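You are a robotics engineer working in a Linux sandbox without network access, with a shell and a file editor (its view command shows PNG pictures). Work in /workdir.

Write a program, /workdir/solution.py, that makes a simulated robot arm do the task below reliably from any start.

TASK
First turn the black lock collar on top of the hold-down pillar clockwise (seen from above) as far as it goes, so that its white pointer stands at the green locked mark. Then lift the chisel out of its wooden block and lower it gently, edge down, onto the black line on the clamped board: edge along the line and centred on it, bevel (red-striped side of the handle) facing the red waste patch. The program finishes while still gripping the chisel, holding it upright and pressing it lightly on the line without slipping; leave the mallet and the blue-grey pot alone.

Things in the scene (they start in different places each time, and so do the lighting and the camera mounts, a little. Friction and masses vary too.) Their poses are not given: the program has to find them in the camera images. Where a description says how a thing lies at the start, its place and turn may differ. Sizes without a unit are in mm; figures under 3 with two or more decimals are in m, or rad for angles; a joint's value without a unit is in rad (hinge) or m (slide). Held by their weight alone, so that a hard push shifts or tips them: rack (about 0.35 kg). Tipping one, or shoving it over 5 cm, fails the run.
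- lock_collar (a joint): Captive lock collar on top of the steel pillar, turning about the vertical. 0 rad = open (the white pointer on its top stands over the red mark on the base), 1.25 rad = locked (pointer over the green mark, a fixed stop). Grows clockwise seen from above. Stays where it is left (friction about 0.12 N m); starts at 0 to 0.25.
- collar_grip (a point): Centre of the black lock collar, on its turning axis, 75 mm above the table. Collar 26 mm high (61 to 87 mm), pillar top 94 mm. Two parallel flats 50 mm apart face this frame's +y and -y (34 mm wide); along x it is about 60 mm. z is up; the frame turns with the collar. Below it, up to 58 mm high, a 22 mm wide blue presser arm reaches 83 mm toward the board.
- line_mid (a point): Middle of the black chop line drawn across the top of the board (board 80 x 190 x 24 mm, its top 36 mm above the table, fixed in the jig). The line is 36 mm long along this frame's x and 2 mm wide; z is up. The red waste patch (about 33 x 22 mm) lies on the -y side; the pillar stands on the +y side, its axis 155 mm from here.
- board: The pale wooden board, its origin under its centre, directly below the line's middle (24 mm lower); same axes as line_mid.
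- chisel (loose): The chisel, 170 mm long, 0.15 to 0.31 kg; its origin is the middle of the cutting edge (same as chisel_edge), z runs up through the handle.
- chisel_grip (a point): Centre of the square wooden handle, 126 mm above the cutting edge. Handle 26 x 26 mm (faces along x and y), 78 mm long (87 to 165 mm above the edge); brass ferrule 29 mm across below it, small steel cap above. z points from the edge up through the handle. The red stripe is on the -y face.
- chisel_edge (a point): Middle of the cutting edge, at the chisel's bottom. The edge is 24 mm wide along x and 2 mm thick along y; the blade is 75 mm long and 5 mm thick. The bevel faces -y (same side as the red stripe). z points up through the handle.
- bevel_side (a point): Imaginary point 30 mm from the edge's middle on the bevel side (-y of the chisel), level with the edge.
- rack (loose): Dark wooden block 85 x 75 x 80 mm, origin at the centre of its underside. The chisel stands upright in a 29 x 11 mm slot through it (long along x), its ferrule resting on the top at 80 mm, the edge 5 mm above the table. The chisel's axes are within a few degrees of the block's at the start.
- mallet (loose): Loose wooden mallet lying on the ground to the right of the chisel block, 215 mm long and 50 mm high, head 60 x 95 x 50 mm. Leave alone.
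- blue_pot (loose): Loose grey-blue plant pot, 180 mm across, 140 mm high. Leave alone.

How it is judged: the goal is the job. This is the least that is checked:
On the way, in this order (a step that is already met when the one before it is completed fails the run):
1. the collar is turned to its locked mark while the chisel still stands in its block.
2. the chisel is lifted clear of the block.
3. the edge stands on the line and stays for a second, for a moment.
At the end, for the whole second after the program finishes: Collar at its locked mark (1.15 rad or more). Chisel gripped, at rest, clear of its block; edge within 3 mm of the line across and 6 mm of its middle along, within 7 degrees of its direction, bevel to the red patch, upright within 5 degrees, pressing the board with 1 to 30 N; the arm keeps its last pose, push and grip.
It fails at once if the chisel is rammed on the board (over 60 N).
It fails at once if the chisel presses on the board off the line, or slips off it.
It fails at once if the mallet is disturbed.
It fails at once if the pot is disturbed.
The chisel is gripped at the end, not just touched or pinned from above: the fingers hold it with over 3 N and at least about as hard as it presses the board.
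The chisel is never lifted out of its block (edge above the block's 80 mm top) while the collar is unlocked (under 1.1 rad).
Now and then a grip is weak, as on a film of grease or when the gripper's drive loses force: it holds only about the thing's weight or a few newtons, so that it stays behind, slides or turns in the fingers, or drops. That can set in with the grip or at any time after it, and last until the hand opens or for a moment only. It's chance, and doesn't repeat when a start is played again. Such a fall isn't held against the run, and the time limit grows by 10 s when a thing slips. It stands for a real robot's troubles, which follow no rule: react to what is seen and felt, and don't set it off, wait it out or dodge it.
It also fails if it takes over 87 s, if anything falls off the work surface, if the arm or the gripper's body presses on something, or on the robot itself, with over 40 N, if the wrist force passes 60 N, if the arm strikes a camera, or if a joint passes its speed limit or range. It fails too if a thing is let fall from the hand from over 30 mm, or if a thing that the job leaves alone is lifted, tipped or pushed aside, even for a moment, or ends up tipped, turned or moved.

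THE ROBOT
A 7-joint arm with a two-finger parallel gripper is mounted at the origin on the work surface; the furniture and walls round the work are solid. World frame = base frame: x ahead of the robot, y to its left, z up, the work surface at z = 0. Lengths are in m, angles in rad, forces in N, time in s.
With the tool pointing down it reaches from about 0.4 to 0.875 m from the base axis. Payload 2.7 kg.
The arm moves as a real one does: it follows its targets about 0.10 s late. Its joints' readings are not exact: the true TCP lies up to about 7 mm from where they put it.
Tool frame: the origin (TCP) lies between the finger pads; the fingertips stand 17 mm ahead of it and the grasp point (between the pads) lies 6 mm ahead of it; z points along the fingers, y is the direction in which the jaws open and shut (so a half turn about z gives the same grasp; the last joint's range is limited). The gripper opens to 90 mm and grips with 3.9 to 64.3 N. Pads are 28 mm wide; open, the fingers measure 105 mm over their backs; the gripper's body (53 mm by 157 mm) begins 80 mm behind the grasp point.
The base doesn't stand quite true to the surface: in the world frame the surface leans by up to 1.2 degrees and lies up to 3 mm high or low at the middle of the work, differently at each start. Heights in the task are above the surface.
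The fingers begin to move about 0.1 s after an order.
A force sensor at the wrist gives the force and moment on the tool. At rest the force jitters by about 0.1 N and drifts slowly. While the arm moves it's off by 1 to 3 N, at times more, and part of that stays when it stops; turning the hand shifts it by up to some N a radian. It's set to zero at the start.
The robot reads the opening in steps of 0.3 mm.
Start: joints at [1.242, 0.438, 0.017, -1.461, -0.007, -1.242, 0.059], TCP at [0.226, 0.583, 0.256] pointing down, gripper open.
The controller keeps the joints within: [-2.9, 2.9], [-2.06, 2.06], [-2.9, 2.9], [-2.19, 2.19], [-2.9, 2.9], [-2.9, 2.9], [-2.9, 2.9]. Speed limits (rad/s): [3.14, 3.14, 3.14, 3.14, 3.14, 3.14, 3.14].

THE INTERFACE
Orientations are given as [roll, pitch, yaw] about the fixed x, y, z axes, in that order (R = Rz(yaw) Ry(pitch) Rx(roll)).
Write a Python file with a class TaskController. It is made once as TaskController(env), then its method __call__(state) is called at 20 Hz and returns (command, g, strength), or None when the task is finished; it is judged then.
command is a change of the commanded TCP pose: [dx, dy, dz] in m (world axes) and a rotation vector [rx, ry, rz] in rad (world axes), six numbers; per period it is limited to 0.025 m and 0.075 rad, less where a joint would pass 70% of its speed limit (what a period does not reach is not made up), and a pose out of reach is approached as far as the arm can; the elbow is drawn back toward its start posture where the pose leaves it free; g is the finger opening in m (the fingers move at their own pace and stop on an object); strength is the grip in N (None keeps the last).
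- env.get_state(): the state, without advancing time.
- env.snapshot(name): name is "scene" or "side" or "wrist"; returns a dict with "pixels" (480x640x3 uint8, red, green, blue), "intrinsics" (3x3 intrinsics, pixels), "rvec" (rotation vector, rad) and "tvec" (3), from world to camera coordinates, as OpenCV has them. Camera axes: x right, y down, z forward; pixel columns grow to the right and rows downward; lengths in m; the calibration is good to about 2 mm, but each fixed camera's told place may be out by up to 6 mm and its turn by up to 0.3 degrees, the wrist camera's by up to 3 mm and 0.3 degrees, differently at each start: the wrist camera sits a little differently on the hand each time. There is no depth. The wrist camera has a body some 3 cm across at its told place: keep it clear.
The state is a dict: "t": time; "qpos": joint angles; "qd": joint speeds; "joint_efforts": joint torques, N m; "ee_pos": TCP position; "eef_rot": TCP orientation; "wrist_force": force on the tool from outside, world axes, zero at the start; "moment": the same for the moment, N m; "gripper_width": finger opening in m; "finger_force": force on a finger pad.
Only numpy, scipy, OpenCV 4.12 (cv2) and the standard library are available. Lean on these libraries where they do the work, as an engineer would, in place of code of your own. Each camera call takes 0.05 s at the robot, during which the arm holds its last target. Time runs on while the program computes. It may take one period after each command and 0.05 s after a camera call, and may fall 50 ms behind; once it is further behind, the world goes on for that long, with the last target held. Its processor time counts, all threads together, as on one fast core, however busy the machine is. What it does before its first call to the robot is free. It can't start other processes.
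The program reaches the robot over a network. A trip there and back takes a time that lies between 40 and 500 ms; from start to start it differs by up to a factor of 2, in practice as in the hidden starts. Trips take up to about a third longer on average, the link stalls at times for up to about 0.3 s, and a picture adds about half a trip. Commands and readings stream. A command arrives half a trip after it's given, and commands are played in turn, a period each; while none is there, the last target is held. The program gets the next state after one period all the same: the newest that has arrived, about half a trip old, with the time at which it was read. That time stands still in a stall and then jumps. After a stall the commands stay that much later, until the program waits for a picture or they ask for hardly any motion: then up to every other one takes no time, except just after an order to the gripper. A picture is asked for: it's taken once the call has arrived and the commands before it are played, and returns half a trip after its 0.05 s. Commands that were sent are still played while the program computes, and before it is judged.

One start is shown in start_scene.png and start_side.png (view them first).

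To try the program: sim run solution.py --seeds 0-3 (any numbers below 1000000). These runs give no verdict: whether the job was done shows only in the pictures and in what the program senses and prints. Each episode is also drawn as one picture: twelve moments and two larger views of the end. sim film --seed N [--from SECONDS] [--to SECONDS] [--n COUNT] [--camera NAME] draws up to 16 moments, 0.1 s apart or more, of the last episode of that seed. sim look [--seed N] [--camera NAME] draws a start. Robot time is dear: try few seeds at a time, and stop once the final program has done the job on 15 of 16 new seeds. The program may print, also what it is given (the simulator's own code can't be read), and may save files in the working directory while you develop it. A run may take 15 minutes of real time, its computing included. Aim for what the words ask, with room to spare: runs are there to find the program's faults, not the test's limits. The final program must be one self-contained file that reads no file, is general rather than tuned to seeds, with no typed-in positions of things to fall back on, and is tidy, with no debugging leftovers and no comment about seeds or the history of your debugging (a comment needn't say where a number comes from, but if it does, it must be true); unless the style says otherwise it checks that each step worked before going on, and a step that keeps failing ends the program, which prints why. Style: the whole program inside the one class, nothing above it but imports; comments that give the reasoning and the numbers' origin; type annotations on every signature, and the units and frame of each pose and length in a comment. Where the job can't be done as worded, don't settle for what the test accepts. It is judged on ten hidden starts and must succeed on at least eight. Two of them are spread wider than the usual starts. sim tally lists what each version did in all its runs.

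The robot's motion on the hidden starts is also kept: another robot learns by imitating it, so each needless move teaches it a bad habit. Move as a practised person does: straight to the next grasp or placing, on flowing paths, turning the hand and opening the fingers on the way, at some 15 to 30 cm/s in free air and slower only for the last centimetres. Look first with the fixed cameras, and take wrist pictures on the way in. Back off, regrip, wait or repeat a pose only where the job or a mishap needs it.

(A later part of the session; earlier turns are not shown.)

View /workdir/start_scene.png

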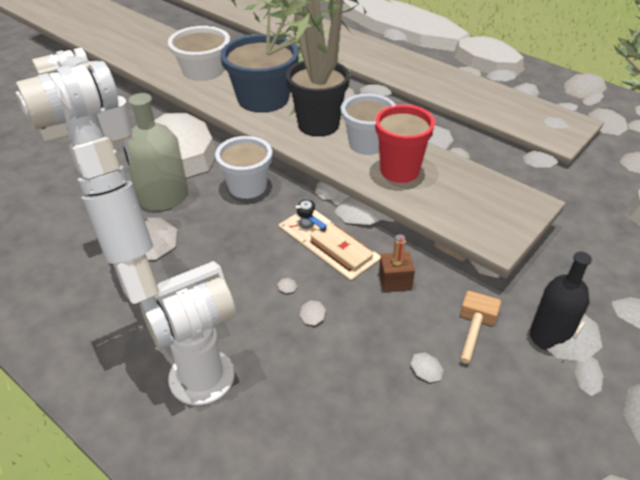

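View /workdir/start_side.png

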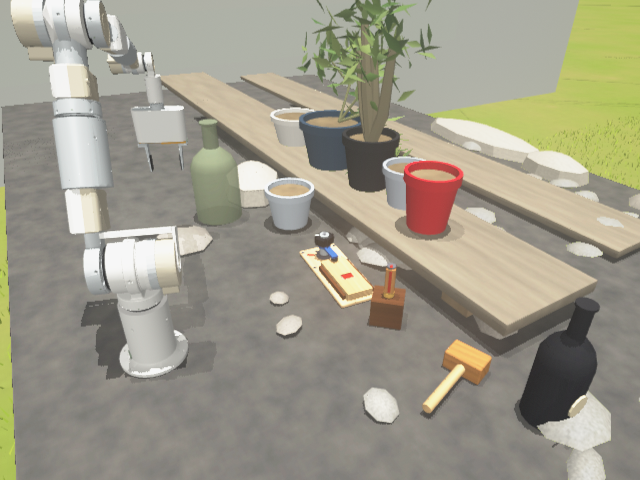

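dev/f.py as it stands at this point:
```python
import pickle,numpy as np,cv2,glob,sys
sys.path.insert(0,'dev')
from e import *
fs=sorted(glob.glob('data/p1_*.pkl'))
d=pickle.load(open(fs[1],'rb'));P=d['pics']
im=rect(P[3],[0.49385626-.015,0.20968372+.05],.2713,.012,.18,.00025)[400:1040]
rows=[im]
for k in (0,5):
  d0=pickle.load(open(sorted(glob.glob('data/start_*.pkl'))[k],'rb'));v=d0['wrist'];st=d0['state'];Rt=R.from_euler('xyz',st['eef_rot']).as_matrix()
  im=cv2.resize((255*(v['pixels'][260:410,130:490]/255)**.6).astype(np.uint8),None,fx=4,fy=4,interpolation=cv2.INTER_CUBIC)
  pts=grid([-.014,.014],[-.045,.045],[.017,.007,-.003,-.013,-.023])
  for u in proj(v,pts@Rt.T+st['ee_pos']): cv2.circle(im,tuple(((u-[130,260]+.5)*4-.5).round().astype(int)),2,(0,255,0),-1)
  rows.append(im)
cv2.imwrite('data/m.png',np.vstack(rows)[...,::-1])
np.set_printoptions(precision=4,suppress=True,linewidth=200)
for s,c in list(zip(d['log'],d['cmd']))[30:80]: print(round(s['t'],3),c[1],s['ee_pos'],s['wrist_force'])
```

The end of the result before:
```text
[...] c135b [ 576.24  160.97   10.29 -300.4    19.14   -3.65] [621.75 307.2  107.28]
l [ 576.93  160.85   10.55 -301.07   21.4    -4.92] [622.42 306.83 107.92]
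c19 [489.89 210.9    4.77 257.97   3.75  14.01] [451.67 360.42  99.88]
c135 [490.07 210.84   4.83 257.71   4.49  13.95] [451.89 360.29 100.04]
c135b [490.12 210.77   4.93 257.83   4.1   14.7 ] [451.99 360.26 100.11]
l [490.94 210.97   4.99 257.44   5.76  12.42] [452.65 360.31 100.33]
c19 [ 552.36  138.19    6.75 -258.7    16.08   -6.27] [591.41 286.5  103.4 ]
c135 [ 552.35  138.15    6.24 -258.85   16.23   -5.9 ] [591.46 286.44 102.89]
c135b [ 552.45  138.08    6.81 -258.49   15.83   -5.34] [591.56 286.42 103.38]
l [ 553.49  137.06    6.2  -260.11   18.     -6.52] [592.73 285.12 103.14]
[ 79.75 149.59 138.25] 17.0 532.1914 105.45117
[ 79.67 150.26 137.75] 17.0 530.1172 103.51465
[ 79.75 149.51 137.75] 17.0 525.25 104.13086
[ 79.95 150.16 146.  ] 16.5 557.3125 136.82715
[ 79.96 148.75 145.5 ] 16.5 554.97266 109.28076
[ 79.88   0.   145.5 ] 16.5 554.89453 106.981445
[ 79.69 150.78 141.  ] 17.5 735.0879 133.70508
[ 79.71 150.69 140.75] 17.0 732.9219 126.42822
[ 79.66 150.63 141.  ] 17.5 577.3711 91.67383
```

```bash
cd /workdir; cat > solution.py <<'E'
from __future__ import annotations

from typing import Any, Callable, Generator

import cv2
import numpy as np
from scipy.optimize import least_squares
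from scipy.spatial.transform import Rotation


class TaskController:
    DT = 0.05
    BRIGHT, DARK, WARM, RED, GREY = range(5)
    DOWN = Rotation.from_rotvec([np.pi, 0, 0])
    PILLAR = np.array([0.0, 0.155, 0.0])
    GREEN = 1.393
    POINTER = 2.018

    def __init__(self, env: Any) -> None:
        self.env = env
        self.state = {}
        self.opening, self.strength = 0.09, 40.0
        self.mount = np.zeros(3)
        self.plan = self._job()

    def __call__(self, state: dict) -> tuple | None:
        self.state = state
        try:
            return next(self.plan), self.opening, self.strength
        except StopIteration:
            return None
        except RuntimeError as reason:
            print(f"Stopped: {reason}")
            return None

    def _job(self):
        self.pos = np.array(self.state["ee_pos"])
        self.rot = Rotation.from_euler("xyz", self.state["eef_rot"])
        views = [self._look("scene"), self._look("side")]
        self._calibrate(self._look("wrist"))
        jig, rack = self._survey(views)
        print("survey", jig, rack, self.mount)
        # collar
        self.opening = 0.072
        above = self._place(jig, self.PILLAR + [0, 0, 0.185])
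        yield from self._glide(above, self._hand(jig, 0.5), arrive=[0, 0, 0.03])
        view = self._look("wrist")
        jig = self._see_jig(view, self._spot_jig([view], jig, 0.03, 0.12)[0])
        pointer = self._see_pointer(view, jig)
        print("jig", jig, pointer)
        grip = self._place(jig, self.PILLAR + [0, 0, 0.084])
        yaw = pointer - self.POINTER
        yield from self._glide(grip, self._hand(jig, yaw), arrive=[0, 0, 0.05], speed=0.2)
        self.opening = 0.0
        yield from self._wait(0.9)
        yield from self._glide(grip, self._hand(jig, self.GREEN - self.POINTER + 0.05))
        m0 = self.state["moment"][2]
        for i in range(24):
            yield self._step(grip, Rotation.from_rotvec([0, 0, -0.15 * self.DT]) * self.rot)
            if self.state["moment"][2] > 0.6:
                break
        self.opening = 0.072
        view = self._look("wrist")
        jig2 = self._see_jig(view, jig)
        print("jig2", jig2, self._see_pointer(view, jig2), self._place(jig2, self.PILLAR + [0, 0, 0.084]) - grip)
        yield from self._wait(0.3)
        rack[2], rack[4:] = jig[2], jig[4:]
        yield from self._glide(self._place(rack, [0, 0, 0.245]), self._hand(rack, 0), leave=[0, 0, 0.15])
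        view = self._look("wrist")
        rack, chisel = self._see_rack(view, self._spot_rack([view], rack, 0.02))
        print("rack", rack, chisel)
        self.opening = 0.056
        grip = self._place(chisel, [0, 0, 0.12])
        yield from self._glide(grip, self._hand(chisel, 0), arrive=[0, 0, 0.09], speed=0.2)
        self.opening = 0.0
        yield from self._wait(0.9)
        yield from self._glide(self._place(chisel, [0, 0, 0.22]), self.rot, speed=0.2)
        self._look("wrist")
        yield from self._glide(self._place(jig, [0, 0, 0.036 + 0.12 + 0.02]), self._hand(jig, 0), leave=[0, 0, 0.02], arrive=[0, 0, 0.06])
        view = self._look("wrist")
        jig = self._see_jig(view, jig)
        print("jig3", jig)
        yield from self._glide(self._place(jig, [0, 0, 0.036 + 0.12 + 0.005]), self._hand(jig, 0))
        yield from self._wait(0.4)
        self._look("wrist")
        f0 = self.state["wrist_force"][2]
        for i in range(60):
            yield self._step(self.pos - [0, 0, 0.005 * self.DT], self.rot)
            if self.state["wrist_force"][2] - f0 > 4:
                break
        yield from self._wait(2)
        self._look("wrist")

    # motion
    def _step(self, pos, rot):
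        command = np.r_[pos - self.pos, (rot * self.rot.inv()).as_rotvec()]
        self.pos, self.rot = np.array(pos), rot
        return command

    def _wait(self, seconds):
        for _ in range(round(seconds / self.DT)):
            yield np.zeros(6)

    def _glide(self, goal, rot, leave=(0, 0, 0), arrive=(0, 0, 0), speed=0.28):
        knots = np.array([self.pos, self.pos + leave, goal + arrive, goal])
        u = np.linspace(0, 1, 200)[:, None]
        path = np.hstack([(1 - u) ** 3, 3 * u * (1 - u) ** 2, 3 * u * u * (1 - u), u ** 3]) @ knots
        arc = np.r_[0, np.cumsum(np.linalg.norm(np.diff(path, axis=0), axis=1) + 1e-9)]
        start, turn = self.rot, (rot * self.rot.inv()).as_rotvec()
        cruise = max(arc[-1] / speed, np.linalg.norm(turn) / 1.2, 0.1)
        ramp = min(0.45, max(cruise, 0.25))
        n = int(np.ceil((max(cruise, ramp) + ramp) / self.DT))
        t = (np.arange(n) + 0.5) * self.DT
        pace = np.sin(np.pi / 2 * np.clip(np.minimum(t, t[::-1]) / ramp, 0, 1)) ** 2
        for share in np.cumsum(pace) / pace.sum():
            pos = np.array([np.interp(share * arc[-1], arc, axis) for axis in path.T])
            yield self._step(pos, Rotation.from_rotvec(share * turn) * start)

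    # geometry
    @staticmethod
    def _turn(pose):
        return Rotation.from_rotvec([pose[4], pose[5], 0]) * Rotation.from_rotvec([0, 0, pose[3]])

    def _place(self, pose, points):
        return self._turn(pose).apply(points) + pose[:3]

    def _hand(self, pose, yaw):
        return self._turn(pose) * Rotation.from_rotvec([0, 0, yaw]) * self.DOWN

    @staticmethod
    def _grid(*axes):
        return np.stack(np.meshgrid(*axes, indexing="ij"), -1).reshape(-1, len(axes)).astype(float)

    @staticmethod
    def _segments(corners, counts, kind, drop=0.0):
        rows = []
        for a, b, n in zip(np.array(corners[:-1]), np.array(corners[1:]), counts):
            u = (np.arange(n)[:, None] + 1) / (n + 1)
            rows.append(np.c_[a + u * (b - a), np.tile([*(b - a) / np.linalg.norm(b - a), kind, drop], (n, 1))])
        return np.vstack(rows)

    def _rectangle(self, half_x, y0, y1, z, counts, kind, drop=0.0):
        corners = [(half_x, y0, z), (half_x, y1, z), (-half_x, y1, z), (-half_x, y0, z), (half_x, y0, z)]
        return self._segments(corners, counts, kind, drop)

    @staticmethod
    def _circle(y, z, radius, count, kind, drop=0.0):
        a = np.arange(count) * 2 * np.pi / count
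        c, s, one = np.cos(a), np.sin(a), np.ones(count)
        return np.c_[radius * c, y + radius * s, z * one, -s, c, 0 * one, kind * one, drop * one]

    @staticmethod
    def _outline(view, model, turn, origin):
        matrix = turn.as_matrix()
        points, along = model[:, :3] @ matrix.T + origin, model[:, 3:6] @ matrix.T
        outward = along @ np.cross(np.eye(3), matrix[:, 2])
        facing = np.sum(outward * (view["centre"] - points), axis=1) > 0
        return np.c_[points - np.outer(facing * model[:, 7], matrix[:, 2]), along, model[:, 6]]

    # vision
    def _look(self, name):
        return self._view(self.env.snapshot(name), name)

    def _view(self, shot, name):
        axes = Rotation.from_rotvec(np.ravel(shot["rvec"])).as_matrix()
        shift = np.ravel(shot["tvec"]) + (self.mount if name == "wrist" else 0)
        return {"pixels": shot["pixels"], "rgb": shot["pixels"].astype(np.float32), "axes": axes,
                "centre": -axes.T @ shift, "lens": shot["intrinsics"] @ axes}

    @staticmethod
    def _project(view, points):
        q = (points - view["centre"]) @ view["lens"].T
        return q[..., :2] / q[..., 2:]

    @staticmethod
    def _sample(image, pixels):
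        return cv2.remap(image, pixels.astype(np.float32), None, cv2.INTER_LINEAR)

    @staticmethod
    def _colour(view, name):
        if name not in view:
            r, g, b = cv2.split(view["rgb"])
            if name == "blue":
                view[name] = np.clip((b - r - 25) / 35, 0, 1)
            elif name == "red":
                view[name] = np.clip((r - g - 25) / 35, 0, 1) * (g - b < 0.28 * (r - g))
            else:
                hsv = cv2.cvtColor(view["pixels"], cv2.COLOR_RGB2HSV)
                view[name] = cv2.inRange(hsv, (5, 75, 0), (18, 255, 255)).astype(np.float32) / 255
        return view[name]

    def _share(self, view, colour, points, shifts):
        pixels = self._project(view, shifts[:, None] + points)
        return self._sample(self._colour(view, colour), pixels).mean(axis=1)

    def _survey(self, views):
        floor = self._grid(np.arange(0.25, 0.9, 0.008), np.arange(-0.65, 0.65, 0.008), [0])
        arm = self._grid([-0.006, 0.006], [-0.006, 0.006], [0.054])
        blue = floor[np.argmax(sum(self._share(v, "blue", arm, floor) for v in views))]
        yaws = np.arange(-np.pi, np.pi, 0.05)
        lines = blue + 0.1 * np.c_[np.sin(yaws), -np.cos(yaws), 0 * yaws]
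        patches = blue + 0.112 * np.c_[np.sin(yaws), -np.cos(yaws), 0 * yaws]
        spot = self._grid([-0.008, 0, 0.008], [-0.008, 0, 0.008], [0.036])
        best = np.argmax(sum(self._share(v, "red", spot, patches) for v in views))
        jig, match = self._spot_jig(views, np.r_[lines[best], yaws[best], 0, 0], 0.02, 0.2)
        wood = np.vstack([self._grid([0], [0], [0.11, 0.13, 0.15]), self._grid([-0.025, 0.025], [-0.025, 0.025], [0.04])])
        block = floor[np.argmax(sum(self._share(v, "wood", wood, floor) for v in views))]
        return jig, self._spot_rack(views, np.r_[block, 0, 0, 0], 0.02)

    def _spot_jig(self, views, guess, reach, swing):
        span = np.linspace(-reach, reach, 17)
        shifts = self._grid(span, span, [0])
        arm = self._grid([-0.008, 0.008], [0.076, 0.095, 0.115], [0.056])
        patch = self._grid([-0.013, 0.013], [-0.02, -0.005], [0.036])
        poses, scores = [], []
        for change in np.linspace(-swing, swing, 9):
            pose = guess + [0, 0, 0, change, 0, 0]
            scores.append(np.mean([self._share(v, "blue", self._place(pose, arm), shifts)
                                   + self._share(v, "red", self._place(pose, patch), shifts) for v in views], axis=0))
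            poses.append(pose + np.pad(shifts, ((0, 0), (0, 3))))
        scores = np.concatenate(scores)
        return np.average(np.vstack(poses), axis=0, weights=np.exp(scores / 0.05)), scores.max() / 2

    def _spot_rack(self, views, guess, reach):
        span = np.linspace(-reach, reach, 11)
        shifts = self._grid(span, span, [0])
        inside = self._rectangle(0.0385, -0.0335, 0.0335, 0.08, [4] * 4, self.WARM, 0.078)
        outside = self._rectangle(0.0465, -0.0415, 0.0415, 0.08, [4] * 4, self.WARM, 0.08)
        mark = self._grid([0], [-0.004, -0.01], [0.175])
        stripe = self._grid([0], [-0.013], [0.11, 0.14])
        best, best_score = guess, -np.inf
        for yaw in np.arange(-np.pi, np.pi, np.pi / 24):
            pose = np.r_[guess[:3], yaw, guess[4:]]
            turn = self._turn(pose)
            total, found = 0.0, []
            for v in views:
                score = (self._share(v, "wood", self._outline(v, inside, turn, pose[:3])[:, :3], shifts)
                         - self._share(v, "wood", self._outline(v, outside, turn, pose[:3])[:, :3], shifts)
                         + 0.3 * self._share(v, "red", turn.apply(mark) + pose[:3], shifts))
                if turn.apply([0, -1, 0]) @ (v["centre"] - pose[:3]) > 0.2:
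                    score += 0.2 * self._share(v, "red", turn.apply(stripe) + pose[:3], shifts)
                total += score.max()
                found.append(shifts[score.argmax()])
            if total > best_score:
                best, best_score = pose + np.r_[np.mean(found, axis=0), 0, 0, 0], total
        return best

    def _find_edges(self, view, edges, reach):
        pixels = self._project(view, edges[:, :3])
        along = self._project(view, edges[:, :3] + 1e-3 * edges[:, 3:6]) - pixels
        along /= np.linalg.norm(along, axis=1, keepdims=True)
        normal = np.c_[-along[:, 1], along[:, 0]]
        offsets = np.arange(-reach - 2, reach + 2.1, 0.5)
        rays = pixels[:, None] + offsets[:, None] * normal[:, None]
        rgb = sum(self._sample(view["rgb"], rays + k * along[:, None]) for k in (-1, 0, 1)) / 3
        total = rgb.sum(axis=2) + 30
        light = np.log(total) / 0.3
        warm = (rgb[..., 0] - rgb[..., 2]) / total / 0.05
        red = (rgb[..., 0] - rgb[..., 1]) / total / 0.08
        rows = np.arange(len(edges))
        feature = np.stack([light, -light, warm, red, -warm])[edges[:, 6].astype(int), rows]
        contrast = feature[:, :-8] - feature[:, 8:]
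        slope = np.linalg.norm(rgb[:, 5:-3] - rgb[:, 3:-5], axis=2)
        offsets = offsets[4:-4]
        peak = np.pad((slope[:, 1:-1] >= slope[:, :-2]) & (slope[:, 1:-1] > slope[:, 2:]), ((0, 0), (1, 1)))
        score = np.sqrt(slope) * np.minimum(contrast, 1.5) * np.exp(-0.5 * (offsets / reach) ** 2)
        score *= peak & (contrast > 0.6) & (slope > 5)
        i = np.clip(score.argmax(axis=1), 1, len(offsets) - 2)
        a, b, c = slope[rows, i - 1], slope[rows, i], slope[rows, i + 1]
        found = (score[rows, i] > 0) & np.all((pixels > 4) & (pixels < [635, 475]), axis=1)
        offset = offsets[i] + found * 0.25 * (a - c) / np.minimum(a - 2 * b + c, -1e-6)
        return pixels + offset[:, None] * normal, normal, found

    def _fit(self, view, outline, guess, spread, reaches):
        x = np.zeros(len(guess))
        for reach in reaches:
            hits, normal, found = self._find_edges(view, outline(guess + x * spread), reach)

            def misfit(x):
                pixels = self._project(view, outline(guess + x * spread)[:, :3])
                return np.r_[np.sum((pixels - hits) * normal, axis=1) * found, x]

            result = least_squares(misfit, x, loss="soft_l1" if reach > 4 else "cauchy", f_scale=0.7, max_nfev=6, ftol=1e-3)
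            x = result.x
        return guess + x * spread, found & (np.abs(result.fun[:len(found)]) < 1)

    def _calibrate(self, view):
        inner = self.state["gripper_width"] / 2 + 0.00015
        outer, half, tip, root = inner + 0.0029, 0.0125, 0.0151, -0.0323
        corners = np.array([(-half, inner, root + 0.012), (-half, inner, tip), (half, inner, tip),
                            (half, outer, tip), (half, outer, root), (-0.7 * half, outer, root)])
        counts = [12, 12, 2, 12, 12]
        pads = np.vstack([self._segments(corners[::-1], counts[::-1], self.DARK),
                          self._segments(corners * [1, -1, 1], counts, self.DARK)])
        tcp, turn = self.state["ee_pos"], Rotation.from_euler("xyz", self.state["eef_rot"])
        shift, good = self._fit(view, lambda d: self._outline(view, pads, turn, tcp + d), np.zeros(3), np.full(3, 0.003), (12, 8, 3))
        print("pads", good.mean())
        if good.mean() > 0.5:
            self.mount = view["axes"] @ shift

    def _see_jig(self, view, guess):
        model = np.vstack([
            self._rectangle(0.0648, -0.1047, 0.2148, 0.009, [24, 10, 24, 10], self.WARM),
            self._circle(0.155, 0.0922, 0.0156, 24, self.BRIGHT, 0.005),
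            self._circle(0.155, 0.094, 0.0058, 12, self.DARK),
            self._rectangle(0.0162, -0.0225, -0.0015, 0.036, [5, 0, 5, 8], self.RED),
            self._segments([(0.018, 0.0011, 0.036), (-0.018, 0.0011, 0.036)], [12], self.DARK)])
        jig, good = self._fit(view, lambda p: self._outline(view, model, self._turn(p), p[:3]), guess,
                              np.array([0.01, 0.01, 0.007, 0.05, 0.012, 0.012]), (14, 8, 4, 3))
        print("jigfit", good.mean())
        return jig

    def _see_pointer(self, view, jig):
        angles = np.radians(np.arange(60, 175, 0.5))
        ring = np.c_[np.cos(angles), np.sin(angles), 0 * angles]
        points = np.array([self._place(jig, self.PILLAR + [0, 0, 0.09] + r * ring) for r in (0.019, 0.0205, 0.022)])
        light = self._sample(view["rgb"], self._project(view, points)).sum(axis=2).min(axis=0)
        white = light > (light.max() + np.median(light)) / 2
        return float(np.median(angles[white]))

    def _see_rack(self, view, guess):
        block = self._rectangle(0.0425, -0.0375, 0.0375, 0.08, [12] * 4, self.WARM, 0.08)
        cap = np.vstack([self._circle(0, 0.17, 0.0125, 24, self.GREY, 0.004),
                         self._rectangle(0.0032, -0.0122, 0.0, 0.17, [5, 3, 5, 3], self.RED)])

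        def chisel(x):
            return np.r_[self._place(x[:6], [x[6], x[7], 0.005]), x[3] + x[8], x[4:6]]

        def outline(x):
            pose = chisel(x)
            return np.vstack([self._outline(view, block, self._turn(x), x[:3]),
                              self._outline(view, cap, self._turn(pose), pose[:3])])

        x, good = self._fit(view, outline, np.r_[guess, 0, 0, 0],
                            np.array([0.01, 0.01, 0.007, 0.1, 0.003, 0.003, 0.002, 0.002, 0.04]), (10, 6, 3, 3))
        print("rackfit", good[:48].mean(), good[48:72].mean(), good[72:].mean(), x[6:])
        return x[:6], chisel(x)
E
cat > dev/off.py <<'E'
import pickle,glob,sys,time,numpy as np,cv2
sys.path.insert(0,'.')
from solution import TaskController as T
np.set_printoptions(precision=4,suppress=True,linewidth=200)
shots=[]
class D(T):
    def _fit(s,view,outline,guess,spread,reaches):
        x,good=super()._fit(view,outline,guess,spread,reaches)
        uv=s._project(view,outline(x)[:,:3]);z=3
        im=cv2.resize(view['pixels'],None,fx=z,fy=z,interpolation=cv2.INTER_CUBIC)
        for u,g in zip(uv,good): cv2.circle(im,tuple(((u+.5)*z-.5).round().astype(int)),1,(0,255,0) if g else (255,0,255),-1)
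        shots.append(im);return x,good
if __name__=='__main__':
  out=[]
  for f in sorted(glob.glob('data/start_*.pkl')):
    d=pickle.load(open(f,'rb'));c=D(None);c.state=d['state'];t=time.time()
    jig,rack=c._survey([c._view(d[n],n) for n in ('scene','side')]);print(f,jig,rack,time.time()-t)
    for p in glob.glob('data/p1_*.pkl'):
        if p[-12:-4]=='%08d'%int(abs(d['scene']['tvec'][0])*1e8):
            c._calibrate(c._view(d['wrist'],'wrist'));P=[c._view(v,'wrist') for v in pickle.load(open(p,'rb'))['pics']]
            t=time.time();j=c._see_jig(P[0],c._spot_jig([P[0]],jig,.03,.12)[0]);print('  ',j,time.time()-t)
            rack[2],rack[4:]=j[2],j[4:]
            for v in P[4:6]:
                t=time.time();r=c._spot_rack([v],rack,.02);t1=time.time();print('  ',r,*c._see_rack(v,r),t1-t,time.time()-t1);out.append(shots[-1][350:950,650:1250])
  cv2.imwrite('data/m.png',np.vstack([np.hstack(out[::2]),np.hstack(out[1::2])])[...,::-1])
E
python3 dev/off.py
```

View /workdir/data/m.png

```text
data/start_0.pkl [0.4911 0.2124 0.     0.2588 0.     0.    ] [ 0.414  -0.176   0.      0.2618  0.      0.    ] 0.14859676361083984
pads 0.97
jigfit 0.8432835820895522
   [0.4931 0.2095 0.0042 0.2584 0.0035 0.0127] 0.06244993209838867
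rackfit 0.875 0.7083333333333334 1.0 [-0.0002 -0.     -0.0224]
   [ 0.41   -0.176   0.0042  0.2618  0.0035  0.0127] [ 0.4097 -0.1773  0.0035  0.2724  0.0035  0.0124] [ 0.4096 -0.1774  0.0085  0.2501  0.0035  0.0124] 0.04016256332397461 0.07232117652893066
rackfit 0.875 0.5833333333333334 1.0 [-0.0002  0.0002 -0.0172]
   [ 0.41   -0.176   0.0042  0.2618  0.0035  0.0127] [ 0.4097 -0.1775  0.0037  0.2731  0.0034  0.0121] [ 0.4095 -0.1774  0.0087  0.2559  0.0034  0.0121] 0.04220271110534668 0.08291101455688477
data/start_1.pkl [ 0.5786  0.1676  0.     -0.2816  0.      0.    ] [ 0.548  -0.168   0.     -0.1309  0.      0.    ] 0.14133596420288086
pads 0.95
jigfit 0.9029850746268657
   [ 0.5794  0.1612  0.0094 -0.3005  0.0207 -0.0033] 0.060488224029541016
rackfit 0.9166666666666666 0.5833333333333334 1.0 [-0.0003  0.0004 -0.0042]
   [ 0.552  -0.168   0.0094 -0.1309  0.0207 -0.0033] [ 0.5515 -0.1684  0.0057 -0.107   0.0206 -0.0043] [ 0.5512 -0.1681  0.0107 -0.1111  0.0206 -0.0043] 0.04204678535461426 0.07168698310852051
rackfit 0.7916666666666666 0.5416666666666666 1.0 [-0.0004  0.0004  0.0004]
   [ 0.552  -0.168   0.0094 -0.1309  0.0207 -0.0033] [ 0.5513 -0.1687  0.0053 -0.1097  0.0206 -0.0037] [ 0.551  -0.1684  0.0103 -0.1093  0.0206 -0.0037] 0.04246687889099121 0.06753730773925781
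data/start_29787542.pkl [ 0.5031 -0.0138  0.     -0.262   0.      0.    ] [ 0.574  -0.334   0.      0.9163  0.      0.    ] 0.13138866424560547
data/start_30224610.pkl [ 0.5849  0.1762  0.     -3.1729  0.      0.    ] [ 0.446  -0.226   0.      0.2618  0.      0.    ] 0.13382363319396973
data/start_30292754.pkl [ 0.5145 -0.046   0.      0.2205  0.      0.    ] [ 0.506  -0.272   0.     -0.9163  0.      0.    ] 0.1225273609161377
data/start_30411215.pkl [ 0.4996  0.052   0.     -0.1248  0.      0.    ] [ 0.582  -0.312   0.     -0.3927  0.      0.    ] 0.12823224067687988
data/start_31227879.pkl [0.5556 0.0348 0.     0.0758 0.     0.    ] [ 0.386  -0.194   0.      0.2618  0.      0.    ] 0.08381199836730957
data/start_31393587.pkl [ 0.5524  0.2054  0.     -0.146   0.      0.    ] [ 0.542  -0.282   0.      0.2618  0.      0.    ] 0.08828234672546387
data/start_31460107.pkl [ 0.5357  0.0053  0.     -0.2366  0.      0.    ] [ 0.496  -0.206   0.      1.0472  0.      0.    ] 0.07952022552490234
data/start_31561989.pkl [ 0.5618  0.1535  0.     -0.2227  0.      0.    ] [ 0.624  -0.264   0.     -0.1309  0.      0.    ] 0.08043408393859863
pads 0.96
jigfit 0.8805970149253731
   [ 0.556   0.1375  0.007  -0.2587  0.016  -0.006 ] 0.03511166572570801
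rackfit 0.9166666666666666 0.7916666666666666 0.8125 [-0.0004  0.0007 -0.0152]
   [ 0.636  -0.272   0.007  -0.1309  0.016  -0.006 ] [ 0.6333 -0.275  -0.0034 -0.1645  0.0171 -0.0055] [ 0.633  -0.2743  0.0016 -0.1797  0.0171 -0.0055] 0.022940635681152344 0.04798102378845215
rackfit 0.8541666666666666 0.7916666666666666 0.75 [-0.0004  0.0029 -0.0479]
   [ 0.636  -0.272   0.007  -0.1309  0.016  -0.006 ] [ 0.632  -0.2745 -0.0065 -0.1657  0.0335 -0.0057] [ 0.632  -0.2717 -0.0014 -0.2136  0.0335 -0.0057] 0.036576032638549805 0.05876898765563965
data/start_32100102.pkl [ 0.5376  0.0078  0.     -0.2096  0.      0.    ] [ 0.438  -0.168   0.     -0.2618  0.      0.    ] 0.08579039573669434
data/start_32587382.pkl [0.481  0.0682 0.     0.1868 0.     0.    ] [ 0.53   -0.258   0.     -0.5236  0.      0.    ] 0.12497568130493164
```

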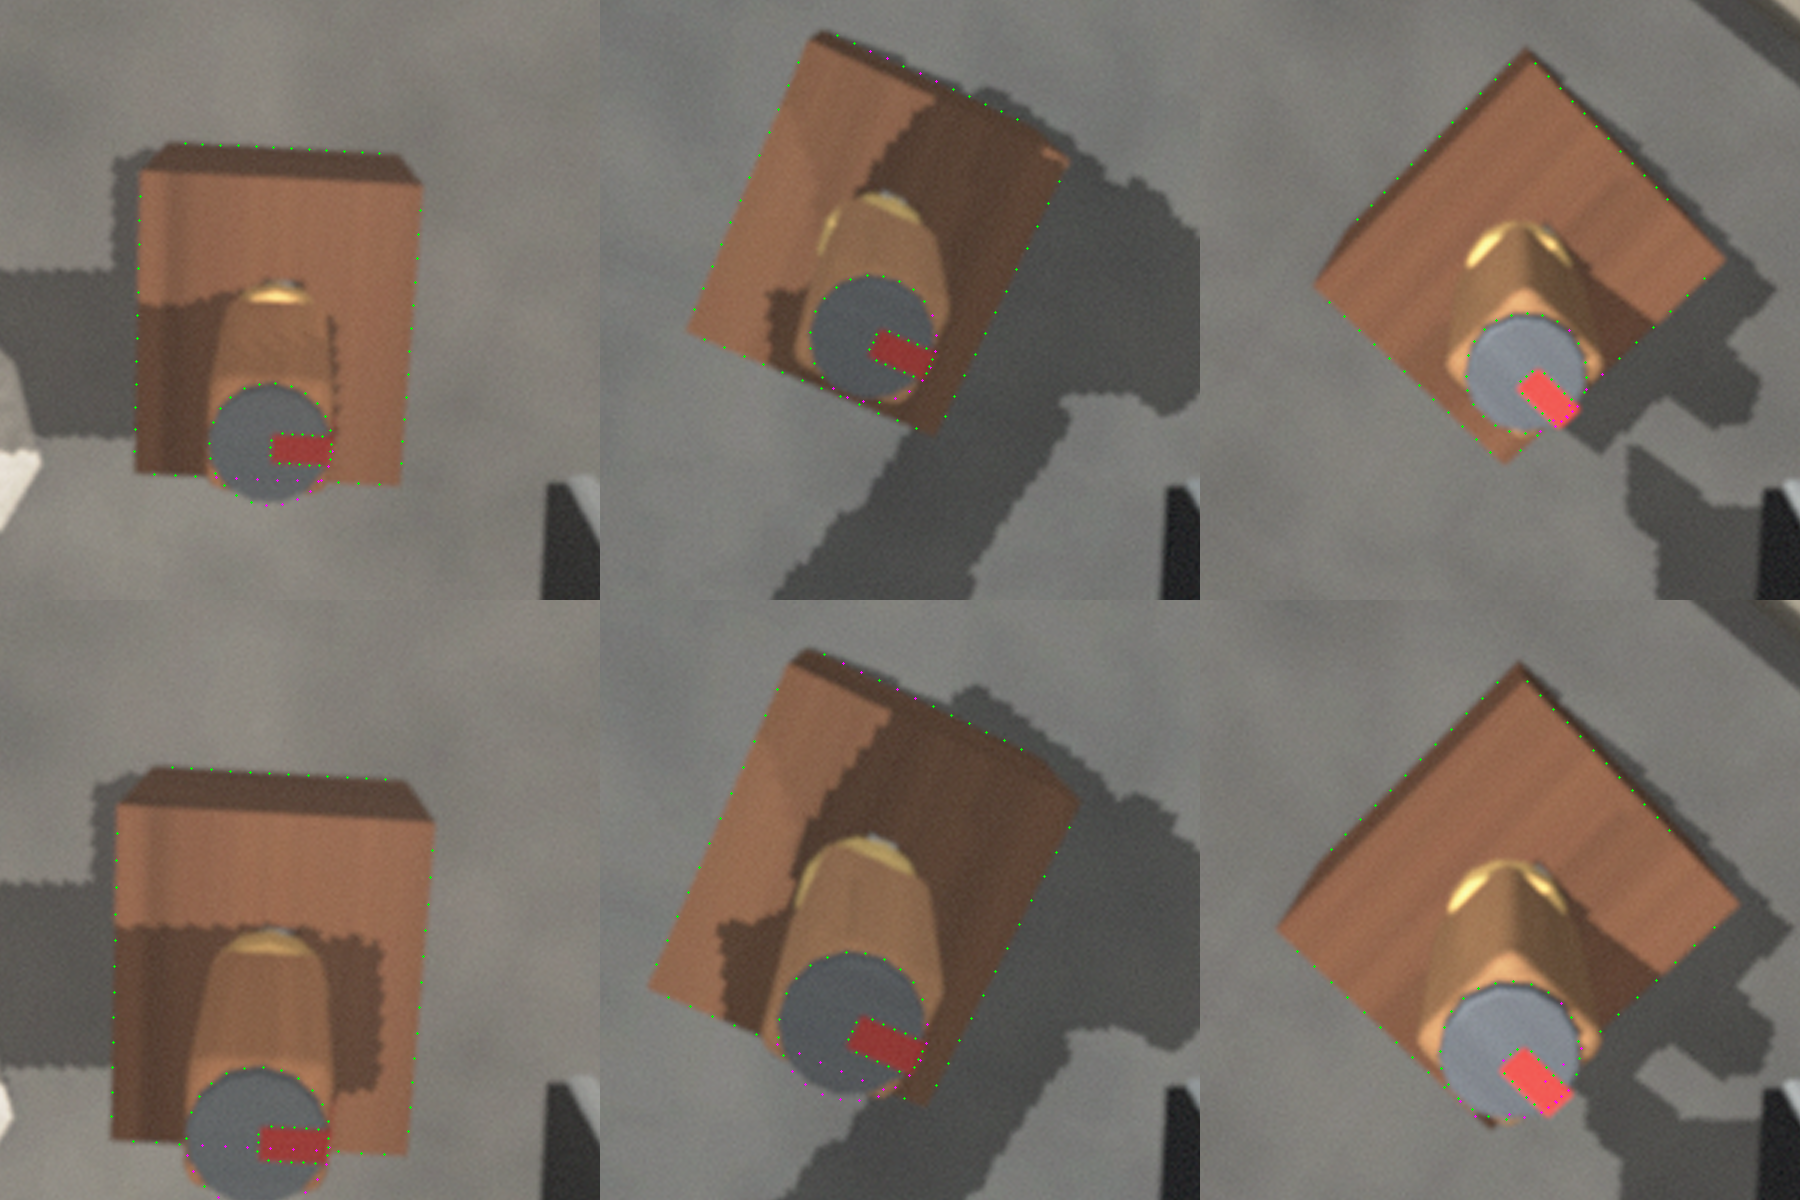

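```bash
cd /workdir; python3 - <<'E'
s=open('solution.py').read()
a=s.index("        x = np.zeros(len(guess))\n        for reach"); b=s.index("    def _calibrate")
s=s[:a]+'''        x = np.zeros(len(guess))
        for reach in reaches:
            hits, normal, found = self._find_edges(view, outline(guess + x * spread), reach)

            def misfit(x):
                return np.sum((self._project(view, outline(guess + x * spread)[:, :3]) - hits) * normal, axis=1)

            error, slopes = misfit(x), approx_fprime(x, misfit, 1e-4)
            change, left = np.zeros(len(x)), error
            for scale in np.geomspace(reach, 0.6, 10):
                weighted = slopes.T * found / (1 + (left / scale) ** 2)
                change = -np.linalg.solve(weighted @ slopes + 0.5 * np.eye(len(x)), weighted @ error + 0.5 * x)
                left = error + slopes @ change
            x += change
        return guess + x * spread, found & (np.abs(left) < 1)

'''+s[b:]
s=s.replace("import least_squares","import approx_fprime")
a=s.index("        yaws = np.arange(-np.pi, np.pi, 0.05)"); b=s.index("        wood = np.vstack")
s=s[:a]+'''        jig, match = self._spot_jig(views, np.r_[blue - [0, 0.1, 0], 0, 0, 0], 0.02, np.pi)
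'''+s[b:]
s=s.replace("span = np.linspace(-reach, reach, 17)","span = np.arange(-reach, reach + 1e-6, 0.004)")
s=s.replace('''        for change in np.linspace(-swing, swing, 9):
            pose = guess + [0, 0, 0, change, 0, 0]
''','''        for change in np.arange(-swing, swing, 0.05):
            pose = guess + [0, 0, 0, change, 0, 0]
            pose[:3] += self._place(guess, [0, 0.1, 0]) - self._place(pose, [0, 0.1, 0])
''')
s=s.replace("return np.average(np.vstack(poses), axis=0, weights=np.exp(scores / 0.05)), scores.max() / 2","return np.vstack(poses)[scores.argmax()], scores.max() / 2")
s=s.replace("(10, 6, 3, 3))","(10, 8, 6, 4, 3))")
open('solution.py','w').write(s)
E
python3 dev/off.py
```

View /workdir/data/m.png

```text
data/start_0.pkl [0.4916 0.2173 0.     0.2584 0.     0.    ] [ 0.414  -0.176   0.      0.2618  0.      0.    ] 0.1981661319732666
pads 0.97
jigfit 0.835820895522388
   [0.4931 0.2095 0.0042 0.2584 0.0035 0.0124] 0.03167867660522461
rackfit 0.875 0.7083333333333334 1.0 [-0.0002 -0.     -0.0184]
   [ 0.41   -0.176   0.0042  0.2618  0.0035  0.0124] [ 0.4097 -0.1773  0.0034  0.2722  0.0035  0.0121] [ 0.4096 -0.1774  0.0084  0.2538  0.0035  0.0121] 0.03928184509277344 0.02863454818725586
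rackfit 0.875 0.5833333333333334 1.0 [-0.0001  0.0002 -0.0185]
   [ 0.41   -0.176   0.0042  0.2618  0.0035  0.0124] [ 0.4097 -0.1776  0.0037  0.2731  0.0034  0.0116] [ 0.4096 -0.1775  0.0087  0.2546  0.0034  0.0116] 0.041358232498168945 0.032912492752075195
data/start_1.pkl [ 0.5773  0.1662  0.     -0.2916  0.      0.    ] [ 0.548  -0.168   0.     -0.1309  0.      0.    ] 0.19128990173339844
pads 0.95
jigfit 0.9029850746268657
   [ 0.5794  0.1612  0.0094 -0.3004  0.0204 -0.0034] 0.03493762016296387
rackfit 0.9375 0.625 1.0 [-0.0003  0.0003 -0.006 ]
   [ 0.552  -0.168   0.0094 -0.1309  0.0204 -0.0034] [ 0.5516 -0.1684  0.0058 -0.1071  0.0203 -0.0049] [ 0.5513 -0.1682  0.0108 -0.1132  0.0203 -0.0049] 0.03885316848754883 0.03858375549316406
rackfit 0.7916666666666666 0.5416666666666666 1.0 [-0.0003  0.0004  0.0006]
   [ 0.552  -0.168   0.0094 -0.1309  0.0204 -0.0034] [ 0.5513 -0.1687  0.0053 -0.1093  0.0203 -0.0039] [ 0.551  -0.1684  0.0103 -0.1087  0.0203 -0.0039] 0.04198026657104492 0.05061149597167969
data/start_29787542.pkl [ 0.5101 -0.0111  0.     -0.2416  0.      0.    ] [ 0.574  -0.334   0.      0.9163  0.      0.    ] 0.2107410430908203
data/start_30224610.pkl [ 0.5778 -0.0219  0.     -0.0416  0.      0.    ] [ 0.446  -0.226   0.      0.2618  0.      0.    ] 0.1971454620361328
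data/start_30292754.pkl [ 0.5107 -0.0478  0.      0.2084  0.      0.    ] [ 0.506  -0.272   0.     -0.9163  0.      0.    ] 0.18169546127319336
data/start_30411215.pkl [ 0.4999  0.051   0.     -0.1416  0.      0.    ] [ 0.582  -0.312   0.     -0.3927  0.      0.    ] 0.19089436531066895
data/start_31227879.pkl [0.5558 0.0342 0.     0.0584 0.     0.    ] [ 0.386  -0.194   0.      0.2618  0.      0.    ] 0.175950288772583
data/start_31393587.pkl [ 0.5519  0.207   0.     -0.1416  0.      0.    ] [ 0.542  -0.282   0.      0.2618  0.      0.    ] 0.20213031768798828
data/start_31460107.pkl [ 0.5341  0.0009  0.     -0.2416  0.      0.    ] [ 0.496  -0.206   0.      1.0472  0.      0.    ] 0.1415081024169922
data/start_31561989.pkl [ 0.563   0.1518  0.     -0.1916  0.      0.    ] [ 0.624  -0.264   0.     -0.1309  0.      0.    ] 0.17578887939453125
pads 0.96
jigfit 0.8805970149253731
   [ 0.556   0.1375  0.007  -0.2588  0.016  -0.0057] 0.03394365310668945
rackfit 0.9166666666666666 0.7083333333333334 0.8125 [-0.0005  0.0008 -0.0169]
   [ 0.636  -0.272   0.007  -0.1309  0.016  -0.0057] [ 0.6333 -0.2749 -0.0032 -0.164   0.0175 -0.0046] [ 0.6329 -0.2742  0.0018 -0.1809  0.0175 -0.0046] 0.03969883918762207 0.0328824520111084
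rackfit 0.8541666666666666 0.625 0.8125 [-0.0003  0.0007 -0.03  ]
   [ 0.636  -0.272   0.007  -0.1309  0.016  -0.0057] [ 0.6322 -0.2747 -0.005  -0.1693  0.0189 -0.0035] [ 0.632  -0.2741  0.     -0.1993  0.0189 -0.0035] 0.028624773025512695 0.03471946716308594
data/start_32100102.pkl [ 0.535   0.0038  0.     -0.1916  0.      0.    ] [ 0.438  -0.168   0.     -0.2618  0.      0.    ] 0.18806862831115723
data/start_32587382.pkl [0.4778 0.0673 0.     0.1584 0.     0.    ] [ 0.53   -0.258   0.     -0.5236  0.      0.    ] 0.18474769592285156
```

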